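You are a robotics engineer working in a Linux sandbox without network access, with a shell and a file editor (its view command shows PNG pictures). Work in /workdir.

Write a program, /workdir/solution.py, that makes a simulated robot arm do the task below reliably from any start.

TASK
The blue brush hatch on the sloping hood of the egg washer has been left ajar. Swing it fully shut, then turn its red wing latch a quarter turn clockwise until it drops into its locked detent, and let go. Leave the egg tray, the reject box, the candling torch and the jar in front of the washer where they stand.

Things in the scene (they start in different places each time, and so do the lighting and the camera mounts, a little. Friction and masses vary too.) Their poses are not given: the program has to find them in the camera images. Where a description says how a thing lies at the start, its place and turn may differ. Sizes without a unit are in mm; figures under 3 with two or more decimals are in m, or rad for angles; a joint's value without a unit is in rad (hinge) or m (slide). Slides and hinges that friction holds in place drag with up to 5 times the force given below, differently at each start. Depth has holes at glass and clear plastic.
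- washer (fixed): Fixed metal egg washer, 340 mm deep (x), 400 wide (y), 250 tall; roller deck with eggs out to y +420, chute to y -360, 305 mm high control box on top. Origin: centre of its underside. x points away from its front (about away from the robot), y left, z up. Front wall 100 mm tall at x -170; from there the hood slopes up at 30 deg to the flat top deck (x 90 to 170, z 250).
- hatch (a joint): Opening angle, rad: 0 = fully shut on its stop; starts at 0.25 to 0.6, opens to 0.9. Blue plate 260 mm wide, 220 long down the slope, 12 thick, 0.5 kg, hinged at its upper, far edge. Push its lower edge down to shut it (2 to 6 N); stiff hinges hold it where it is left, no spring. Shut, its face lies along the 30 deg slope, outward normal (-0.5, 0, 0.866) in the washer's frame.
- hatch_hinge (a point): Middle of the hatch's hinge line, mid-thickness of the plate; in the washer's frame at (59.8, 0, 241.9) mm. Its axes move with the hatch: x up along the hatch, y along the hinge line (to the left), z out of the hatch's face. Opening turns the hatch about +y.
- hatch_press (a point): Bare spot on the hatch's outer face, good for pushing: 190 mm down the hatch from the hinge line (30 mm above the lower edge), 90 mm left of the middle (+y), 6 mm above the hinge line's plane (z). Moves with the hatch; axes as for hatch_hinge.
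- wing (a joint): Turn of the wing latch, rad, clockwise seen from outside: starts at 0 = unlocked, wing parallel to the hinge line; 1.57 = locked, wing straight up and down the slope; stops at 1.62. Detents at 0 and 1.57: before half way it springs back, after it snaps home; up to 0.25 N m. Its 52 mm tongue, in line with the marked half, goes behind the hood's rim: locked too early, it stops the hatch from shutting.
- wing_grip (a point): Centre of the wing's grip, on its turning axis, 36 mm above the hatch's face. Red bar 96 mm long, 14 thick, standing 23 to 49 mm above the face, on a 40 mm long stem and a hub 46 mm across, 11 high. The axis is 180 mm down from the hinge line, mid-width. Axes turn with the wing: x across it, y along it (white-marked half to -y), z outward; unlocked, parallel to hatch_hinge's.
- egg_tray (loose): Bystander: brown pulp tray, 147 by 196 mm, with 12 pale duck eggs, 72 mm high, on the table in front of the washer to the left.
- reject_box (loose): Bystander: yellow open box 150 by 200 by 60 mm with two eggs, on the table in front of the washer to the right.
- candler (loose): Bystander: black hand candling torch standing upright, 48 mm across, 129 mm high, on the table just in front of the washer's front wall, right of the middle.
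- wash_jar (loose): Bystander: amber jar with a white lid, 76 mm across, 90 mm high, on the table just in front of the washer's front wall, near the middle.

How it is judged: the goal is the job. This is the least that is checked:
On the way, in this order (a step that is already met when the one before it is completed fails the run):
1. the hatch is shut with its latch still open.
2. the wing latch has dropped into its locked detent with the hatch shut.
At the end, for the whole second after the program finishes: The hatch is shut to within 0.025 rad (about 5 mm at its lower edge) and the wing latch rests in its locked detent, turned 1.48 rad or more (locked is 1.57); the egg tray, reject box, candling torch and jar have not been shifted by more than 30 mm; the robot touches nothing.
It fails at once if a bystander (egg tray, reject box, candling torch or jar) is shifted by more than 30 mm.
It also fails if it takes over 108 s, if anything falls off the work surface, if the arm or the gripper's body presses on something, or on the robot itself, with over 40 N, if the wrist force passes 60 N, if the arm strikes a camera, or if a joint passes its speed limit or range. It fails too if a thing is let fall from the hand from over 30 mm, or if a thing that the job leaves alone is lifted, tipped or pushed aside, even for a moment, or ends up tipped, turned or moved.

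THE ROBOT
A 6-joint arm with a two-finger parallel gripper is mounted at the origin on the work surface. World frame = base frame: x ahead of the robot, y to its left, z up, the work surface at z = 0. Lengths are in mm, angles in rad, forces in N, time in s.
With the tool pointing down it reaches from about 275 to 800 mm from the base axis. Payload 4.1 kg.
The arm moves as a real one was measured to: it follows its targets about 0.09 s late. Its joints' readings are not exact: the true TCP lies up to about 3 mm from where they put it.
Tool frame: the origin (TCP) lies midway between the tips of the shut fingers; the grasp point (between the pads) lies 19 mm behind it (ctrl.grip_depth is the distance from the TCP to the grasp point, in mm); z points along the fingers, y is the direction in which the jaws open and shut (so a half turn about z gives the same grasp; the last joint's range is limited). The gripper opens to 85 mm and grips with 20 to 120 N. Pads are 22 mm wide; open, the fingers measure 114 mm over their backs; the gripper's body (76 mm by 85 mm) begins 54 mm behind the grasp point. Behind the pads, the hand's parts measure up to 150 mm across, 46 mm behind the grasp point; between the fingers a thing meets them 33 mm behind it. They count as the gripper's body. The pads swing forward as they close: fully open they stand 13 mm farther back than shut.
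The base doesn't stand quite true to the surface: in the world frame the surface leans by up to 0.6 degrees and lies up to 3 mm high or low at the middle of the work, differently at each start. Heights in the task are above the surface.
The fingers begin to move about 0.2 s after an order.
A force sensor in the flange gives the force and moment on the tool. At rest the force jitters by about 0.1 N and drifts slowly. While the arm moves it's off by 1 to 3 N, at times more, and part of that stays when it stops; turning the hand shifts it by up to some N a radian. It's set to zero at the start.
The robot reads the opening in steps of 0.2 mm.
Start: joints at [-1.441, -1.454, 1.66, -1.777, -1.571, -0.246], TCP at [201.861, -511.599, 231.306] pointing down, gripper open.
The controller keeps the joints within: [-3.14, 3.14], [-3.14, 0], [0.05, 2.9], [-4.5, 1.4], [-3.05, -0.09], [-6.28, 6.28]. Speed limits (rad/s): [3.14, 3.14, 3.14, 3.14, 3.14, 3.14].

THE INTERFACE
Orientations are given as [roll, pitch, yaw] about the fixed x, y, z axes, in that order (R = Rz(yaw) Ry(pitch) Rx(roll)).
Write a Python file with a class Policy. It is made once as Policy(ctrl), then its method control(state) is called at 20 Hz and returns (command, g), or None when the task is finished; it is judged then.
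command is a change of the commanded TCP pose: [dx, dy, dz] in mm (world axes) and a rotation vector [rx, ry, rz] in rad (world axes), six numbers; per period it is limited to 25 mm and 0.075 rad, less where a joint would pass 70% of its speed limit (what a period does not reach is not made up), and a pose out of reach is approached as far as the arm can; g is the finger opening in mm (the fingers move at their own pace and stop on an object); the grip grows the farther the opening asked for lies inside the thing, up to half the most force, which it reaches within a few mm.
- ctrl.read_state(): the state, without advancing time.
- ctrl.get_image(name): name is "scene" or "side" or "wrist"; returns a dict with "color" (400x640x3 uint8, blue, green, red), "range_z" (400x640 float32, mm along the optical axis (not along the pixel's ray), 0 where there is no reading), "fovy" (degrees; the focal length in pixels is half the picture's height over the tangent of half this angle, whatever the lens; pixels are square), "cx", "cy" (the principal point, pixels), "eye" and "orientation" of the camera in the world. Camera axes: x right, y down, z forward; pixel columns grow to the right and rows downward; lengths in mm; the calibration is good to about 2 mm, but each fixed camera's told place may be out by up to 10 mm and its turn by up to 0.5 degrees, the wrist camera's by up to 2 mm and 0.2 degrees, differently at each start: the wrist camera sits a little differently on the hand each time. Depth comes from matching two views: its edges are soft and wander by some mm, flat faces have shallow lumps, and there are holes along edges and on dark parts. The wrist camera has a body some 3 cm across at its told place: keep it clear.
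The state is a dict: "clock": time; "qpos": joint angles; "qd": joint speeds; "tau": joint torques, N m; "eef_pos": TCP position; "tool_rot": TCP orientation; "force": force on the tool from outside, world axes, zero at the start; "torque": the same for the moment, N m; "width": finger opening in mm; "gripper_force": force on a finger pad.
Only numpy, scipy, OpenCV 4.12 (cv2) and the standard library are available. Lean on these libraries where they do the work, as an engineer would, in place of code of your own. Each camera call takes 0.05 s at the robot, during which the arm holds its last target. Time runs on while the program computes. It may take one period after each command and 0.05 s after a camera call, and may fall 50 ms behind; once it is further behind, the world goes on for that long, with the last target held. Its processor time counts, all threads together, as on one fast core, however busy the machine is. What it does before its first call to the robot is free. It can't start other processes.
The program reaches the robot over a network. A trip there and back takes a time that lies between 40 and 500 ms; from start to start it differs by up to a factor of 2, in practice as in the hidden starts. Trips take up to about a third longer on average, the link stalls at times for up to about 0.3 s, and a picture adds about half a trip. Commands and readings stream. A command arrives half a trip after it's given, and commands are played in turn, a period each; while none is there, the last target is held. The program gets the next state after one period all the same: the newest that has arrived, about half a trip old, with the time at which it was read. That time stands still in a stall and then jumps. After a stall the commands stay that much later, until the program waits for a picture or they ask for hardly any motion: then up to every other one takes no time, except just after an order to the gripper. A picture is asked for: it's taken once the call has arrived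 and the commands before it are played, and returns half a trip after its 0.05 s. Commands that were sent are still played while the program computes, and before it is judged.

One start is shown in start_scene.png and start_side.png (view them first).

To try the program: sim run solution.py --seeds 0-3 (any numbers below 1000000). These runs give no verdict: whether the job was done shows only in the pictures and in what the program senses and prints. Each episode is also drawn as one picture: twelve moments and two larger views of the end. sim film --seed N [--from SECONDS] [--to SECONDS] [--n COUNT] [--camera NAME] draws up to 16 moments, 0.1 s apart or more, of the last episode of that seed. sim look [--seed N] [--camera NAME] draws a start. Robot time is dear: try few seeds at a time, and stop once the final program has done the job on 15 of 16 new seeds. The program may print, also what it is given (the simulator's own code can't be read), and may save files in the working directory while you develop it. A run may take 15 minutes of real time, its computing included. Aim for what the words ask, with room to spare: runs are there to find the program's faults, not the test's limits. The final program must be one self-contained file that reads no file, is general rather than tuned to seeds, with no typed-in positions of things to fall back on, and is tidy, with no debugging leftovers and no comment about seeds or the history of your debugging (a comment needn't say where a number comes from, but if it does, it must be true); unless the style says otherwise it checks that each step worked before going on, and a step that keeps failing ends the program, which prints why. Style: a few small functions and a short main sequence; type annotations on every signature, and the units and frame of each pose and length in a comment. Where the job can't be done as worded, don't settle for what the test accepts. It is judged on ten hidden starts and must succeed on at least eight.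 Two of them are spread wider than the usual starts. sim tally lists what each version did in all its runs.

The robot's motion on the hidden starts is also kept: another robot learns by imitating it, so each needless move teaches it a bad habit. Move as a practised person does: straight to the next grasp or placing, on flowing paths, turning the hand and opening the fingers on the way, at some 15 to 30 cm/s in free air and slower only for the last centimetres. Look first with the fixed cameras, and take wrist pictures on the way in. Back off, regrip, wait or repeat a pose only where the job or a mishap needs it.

View /workdir/start_scene.png

View /workdir/start_side.png

```bash
cd /workdir; ls -la; sim --help; sim run --help; sim look --help; python3 -c "import matplotlib; print(matplotlib.__version__)"; nproc
```

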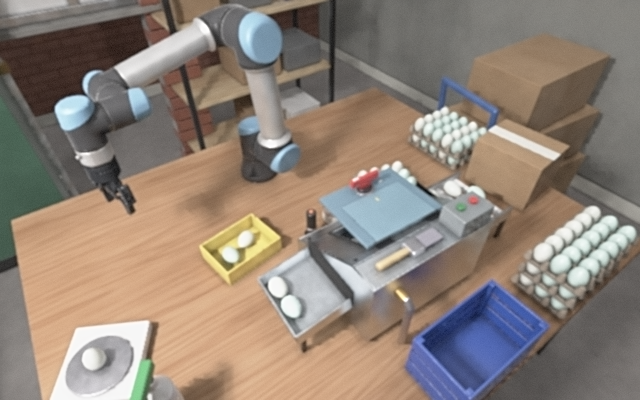

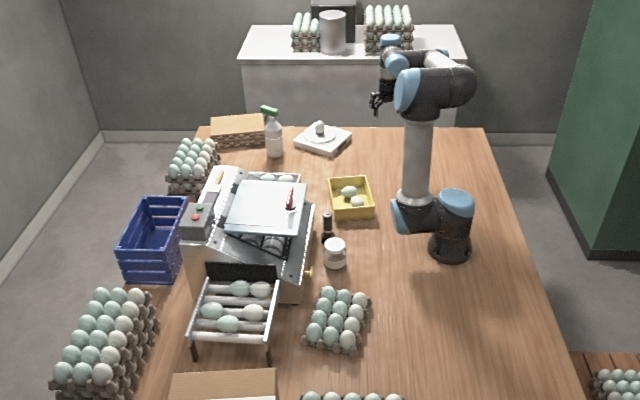

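```text
total 720
drwxr-xr-x  3 agent agent   4096 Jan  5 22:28 .
drwxr-xr-x 23 root  root    4096 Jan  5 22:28 ..
drwxr-xr-x  2 agent agent   4096 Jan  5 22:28 pics
-rw-r--r--  1 agent agent 370564 Jan  1  1970 start_scene.png
-rw-r--r--  1 agent agent 348653 Jan  1  1970 start_side.png
usage: sim [-h] {run,look,film,tally} ...

positional arguments:
  {run,look,film,tally}

options:
  -h, --help            show this help message and exit
usage: sim run [-h] [--seeds SEEDS] [--film] program

positional arguments:
  program

options:
  -h, --help     show this help message and exit
  --seeds SEEDS
  --film
usage: sim look [-h] [--seed SEED] [--camera CAMERA]

options:
  -h, --help       show this help message and exit
  --seed SEED
  --camera CAMERA
4
Traceback (most recent call last):
  File "<string>", line 1, in <module>
    import matplotlib; print(matplotlib.__version__)
    ^^^^^^^^^^^^^^^^^
ModuleNotFoundError: No module named 'matplotlib'
```

```bash
cd /workdir; mkdir -p data; cat > grab.py <<'E'
import pickle, time, numpy as np, os
class Policy:
    def __init__(s, ctrl): s.c=ctrl
    def control(s, st):
        d={'state':st}
        for n in ('scene','side','wrist'):
            d[n]=s.c.get_image(n); print(n,{k:v for k,v in d[n].items() if k not in('color','range_z')}, s.c.read_state()['clock'])
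        print(st, s.c.grip_depth, [a for a in dir(s.c) if a[0]!='_'])
        pickle.dump(d,open('data/g_%d.pkl'%int(abs(d['scene']['eye'][0])*1000),'wb'))
        return None
E
sim run grab.py --seeds 0-5; ls data pics
```

```text
seed 0: ran (3.49 s)
  peaks (forces smoothed over 0.04 s; joint_speed as a share of its limit): {'wrist_N': 0.02, 'joint_speed': 0.0}
  printed:
    scene {'fovy': 54.12720871876931, 'cx': 317.97638074981217, 'cy': 198.754160469909, 'eye': array([1115.19596869, -520.94218318,  984.43358429]), 'orientation': array([-2.3278857 , -0.00819347,  0.94608021])} 0.4917
    side {'fovy': 41.515034608204296, 'cx': 323.8588439240159, 'cy': 197.5995124180806, 'eye': array([ 331.78215944, 1335.6497583 , 1220.95097641]), 'orientation': array([-2.22016412, -0.01893178, -3.04385897])} 1.275
    wrist {'fovy': 57.443798017381674, 'cx': 319.236333534764, 'cy': 198.4896514349252, 'eye': array([ 205.99891798, -581.61384441,  373.18905221]), 'orientation': array([ 2.87675301e+00, -1.23315266e-03, -2.76548800e+00])} 1.9833
    {'clock': 0.0, 'qpos': array([-1.441116, -1.453512,  1.660032, -1.777296, -1.5708  , -0.246132]), 'qd': array([ 0.00055904, -0.00062104, -0.00185662, -0.00018208, -0.00138158,
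           -0.00010382]), 'tau': array([-9.53299696e-02, -2.77124465e+01, -2.26966171e+01, -2.52655486e+00,
           -4.43107337e-03,  2.07277662e-03]), 'eef_pos': array([ 201.85113284, -511.58910592,  231.29665076]), 'tool_rot': array([-3.14159126e+00,  2.06091810e-05, -1.19498400e+00]), 'force': array([0., 0., 0.]), 'torque': array([-7.81701398e-05, -1.09987884e-03,  6.65328149e-04]), 'gripper_force': 0.0, 'width': 85.34} 18.700000000000003 ['MotionError', 'get_image', 'grip_depth', 'read_state']
seed 1: ran (3.17 s)
  peaks (forces smoothed over 0.04 s; joint_speed as a share of its limit): {'wrist_N': 0.03, 'joint_speed': 0.0}
  printed:
    scene {'fovy': 54.12720871876931, 'cx': 317.97638074981217, 'cy': 198.754160469909, 'eye': array([1127.74309199, -537.442076  ,  938.46004369]), 'orientation': array([-2.29591401e+00, -2.17521858e-03,  9.25683893e-01])} 0.4167
    side {'fovy': 41.515034608204296, 'cx': 323.8588439240159, 'cy': 197.5995124180806, 'eye': array([ 341.05121422, 1357.348737  , 1226.61257671]), 'orientation': array([-2.21570748,  0.00777343, -3.0735534 ])} 1.0917
    wrist {'fovy': 57.443798017381674, 'cx': 319.236333534764, 'cy': 198.4896514349252, 'eye': array([ 206.00028231, -581.61345321,  373.18766265]), 'orientation': array([ 2.87675294e+00, -1.23303443e-03, -2.76548790e+00])} 1.6417
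    {'clock': 0.0, 'qpos': array([-1.441092, -1.453488,  1.660008, -1.777308, -1.5708  , -0.246096]), 'qd': array([ 0.00027805,  0.00032646, -0.00131897, -0.00013191,  0.00226324,
            0.00134843]), 'tau': array([ 2.34569807e-01, -2.79141039e+01, -2.26635570e+01, -2.51759007e+00,
            1.57828238e-02,  4.83425779e-03]), 'eef_pos': array([ 201.86514548, -511.59755943,  231.29665703]), 'tool_rot': array([ 3.14159112e+00,  8.97078027e-06, -1.19499600e+00]), 'force': array([0., 0., 0.]), 'torque': array([0.01274822, 0.00849832, 0.00480367]), 'gripper_force': 0.0, 'width': 85.34} 18.700000000000003 ['MotionError', 'get_image', 'grip_depth', 'read_state']
seed 2: ran (2.79 s)
  peaks (forces smoothed over 0.04 s; joint_speed as a share of its limit): {'wrist_N': 0.02, 'joint_speed': 0.0}
  printed:
    scene {'fovy': 54.12720871876931, 'cx': 317.97638074981217, 'cy': 198.754160469909, 'eye': array([1130.74926878, -511.37797998,  962.76764922]), 'orientation': array([-2.32838664,  0.00946322,  0.95217472])} 0.3417
    side {'fovy': 41.515034608204296, 'cx': 323.8588439240159, 'cy': 197.5995124180806, 'eye': array([ 326.8493005 , 1353.5158259 , 1258.34946048]), 'orientation': array([-2.22867268e+00,  8.15472552e-04, -3.04240428e+00])} 0.825
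    wrist {'fovy': 57.443798017381674, 'cx': 319.236333534764, 'cy': 198.4896514349252, 'eye': array([ 206.00332148, -581.61338347,  373.1855678 ]), 'orientation': array([ 2.87675292e+00, -1.23302631e-03, -2.76548772e+00])} 1.35
    {'clock': 0.0, 'qpos': array([-1.441068, -1.453488,  1.66002 , -1.777296, -1.570812, -0.246072]), 'qd': array([-0.00076064, -0.00090309,  0.00117663,  0.00093937,  0.00088706,
           -0.00133133]), 'tau': array([-1.71928421e-01, -2.76805483e+01, -2.27027324e+01, -2.52822204e+00,
           -7.38391998e-03, -3.80120246e-03]), 'eef_pos': array([ 201.8731969 , -511.58567592,  231.28965316]), 'tool_rot': array([ 3.14158533e+00,  3.51709395e-05, -1.19499600e+00]), 'force': array([0., 0., 0.]), 'torque': array([-0.0001957 ,  0.00185204,  0.00139661]), 'gripper_force': 0.0, 'width': 85.34} 18.700000000000003 ['MotionError', 'get_image', 'grip_depth', 'read_state']
seed 3: ran (2.87 s)
  peaks (forces smoothed over 0.04 s; joint_speed as a share of its limit): {'wrist_N': 0.03, 'joint_speed': 0.0}
  printed:
    scene {'fovy': 54.12720871876931, 'cx': 317.97638074981217, 'cy': 198.754160469909, 'eye': array([1123.94996513, -523.40325893,  971.04003025]), 'orientation': array([-2.33905223, -0.00273738,  0.95100984])} 0.35
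    side {'fovy': 41.515034608204296, 'cx': 323.8588439240159, 'cy': 197.5995124180806, 'eye': array([ 298.98075481, 1366.61975299, 1213.56729975]), 'orientation': array([-2.18995168,  0.0031398 , -3.05027951])} 0.8583
    wrist {'fovy': 57.443798017381674, 'cx': 319.236333534764, 'cy': 198.4896514349252, 'eye': array([ 206.00052701, -581.61410274,  373.18828091]), 'orientation': array([ 2.87675305e+00, -1.23302639e-03, -2.76548759e+00])} 1.425
    {'clock': 0.0, 'qpos': array([-1.441092, -1.453488,  1.659996, -1.777296, -1.570776, -0.246096]), 'qd': array([-2.87854591e-04,  1.10093547e-03, -1.55123496e-05,  9.74523559e-04,
           -3.47189384e-04, -6.50247703e-04]), 'tau': array([-3.05713965e-01, -2.78849854e+01, -2.26735135e+01, -2.51419774e+00,
           -1.72662506e-02, -6.83500490e-04]), 'eef_pos': array([ 201.87177672, -511.59766719,  231.30126113]), 'tool_rot': array([-3.14157091e+00,  3.12391349e-06, -1.19499600e+00]), 'force': array([0., 0., 0.]), 'torque': array([-0.01003597,  0.00157191,  0.00765067]), 'gripper_force': 0.0, 'width': 85.34} 18.700000000000003 ['MotionError', 'get_image', 'grip_depth', 'read_state']
seed 4: ran (2.77 s)
  peaks (forces smoothed over 0.04 s; joint_speed as a share of its limit): {'wrist_N': 0.02, 'joint_speed': 0.0}
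  printed:
    scene {'fovy': 54.12720871876931, 'cx': 317.97638074981217, 'cy': 198.754160469909, 'eye': array([1135.52438521, -495.11931495,  971.23965063]), 'orientation': array([-2.30257938,  0.01741373,  0.95716931])} 0.375
    side {'fovy': 41.515034608204296, 'cx': 323.8588439240159, 'cy': 197.5995124180806, 'eye': array([ 353.30101445, 1329.22160381, 1242.20738389]), 'orientation': array([-2.22413959, -0.01458638, -3.07904236])} 0.8417
    wrist {'fovy': 57.443798017381674, 'cx': 319.236333534764, 'cy': 198.4896514349252, 'eye': array([ 205.99985252, -581.61305576,  373.18766827]), 'orientation': array([ 2.87675308e+00, -1.23311461e-03, -2.76548758e+00])} 1.275
    {'clock': 0.0, 'qpos': array([-1.441092, -1.453488,  1.660008, -1.777284, -1.570788, -0.246096]), 'qd': array([ 2.29664088e-05,  3.94022335e-04, -2.51915541e-05, -1.23329470e-03,
           -4.64655891e-04,  4.54074021e-04]), 'tau': array([ 1.94130467e-01, -2.79818613e+01, -2.26588455e+01, -2.51405646e+00,
            1.98245980e-03, -2.88614128e-03]), 'eef_pos': array([ 201.86755003, -511.59062855,  231.29425717]), 'tool_rot': array([-3.14157670e+00,  2.93242485e-05, -1.19499600e+00]), 'force': array([0., 0., 0.]), 'torque': array([ 0.0017803 , -0.00332976,  0.01558163]), 'gripper_force': 0.0, 'width': 85.34} 18.700000000000003 ['MotionError', 'get_image', 'grip_depth', 'read_state']
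seed 5: ran (3.36 s)
  peaks (forces smoothed over 0.04 s; joint_speed as a share of its limit): {'wrist_N': 0.02, 'joint_speed': 0.0}
  printed:
    scene {'fovy': 54.12720871876931, 'cx': 317.97638074981217, 'cy': 198.754160469909, 'eye': array([1123.54804329, -534.16459369,  964.99852661]), 'orientation': array([-2.31935977, -0.01810694,  0.94769337])} 0.5333
    side {'fovy': 41.515034608204296, 'cx': 323.8588439240159, 'cy': 197.5995124180806, 'eye': array([ 311.24985295, 1343.09111422, 1243.80612299]), 'orientation': array([-2.21838184,  0.02323254, -3.0644801 ])} 1.2
    wrist {'fovy': 57.443798017381674, 'cx': 319.236333534764, 'cy': 198.4896514349252, 'eye': array([ 206.00260734, -581.61374717,  373.18652098]), 'orientation': array([ 2.87675310e+00, -1.23309292e-03, -2.76548756e+00])} 1.8417
    {'clock': 0.0, 'qpos': array([-1.441092, -1.453512,  1.660008, -1.77732 , -1.570788, -0.24612 ]), 'qd': array([ 0.00066617,  0.00212618, -0.00040285, -0.00131279,  0.00154172,
           -0.00021938]), 'tau': array([-1.55582614e-01, -2.76211631e+01, -2.27201740e+01, -2.52689729e+00,
           -1.06036495e-02,  2.41272223e-03]), 'eef_pos': array([ 201.86861104, -511.5987628 ,  231.31065892]), 'tool_rot': array([-3.14159132e+00, -2.88680376e-05, -1.19497200e+00]), 'force': array([0., 0., 0.]), 'torque': array([-0.01499562, -0.00527413, -0.00127934]), 'gripper_force': 0.0, 'width': 85.34} 18.700000000000003 ['MotionError', 'get_image', 'grip_depth', 'read_state']
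6 run
data:
g_1115195.pkl
g_1123548.pkl
g_1123949.pkl
g_1127743.pkl
g_1130749.pkl
g_1135524.pkl

pics:
```

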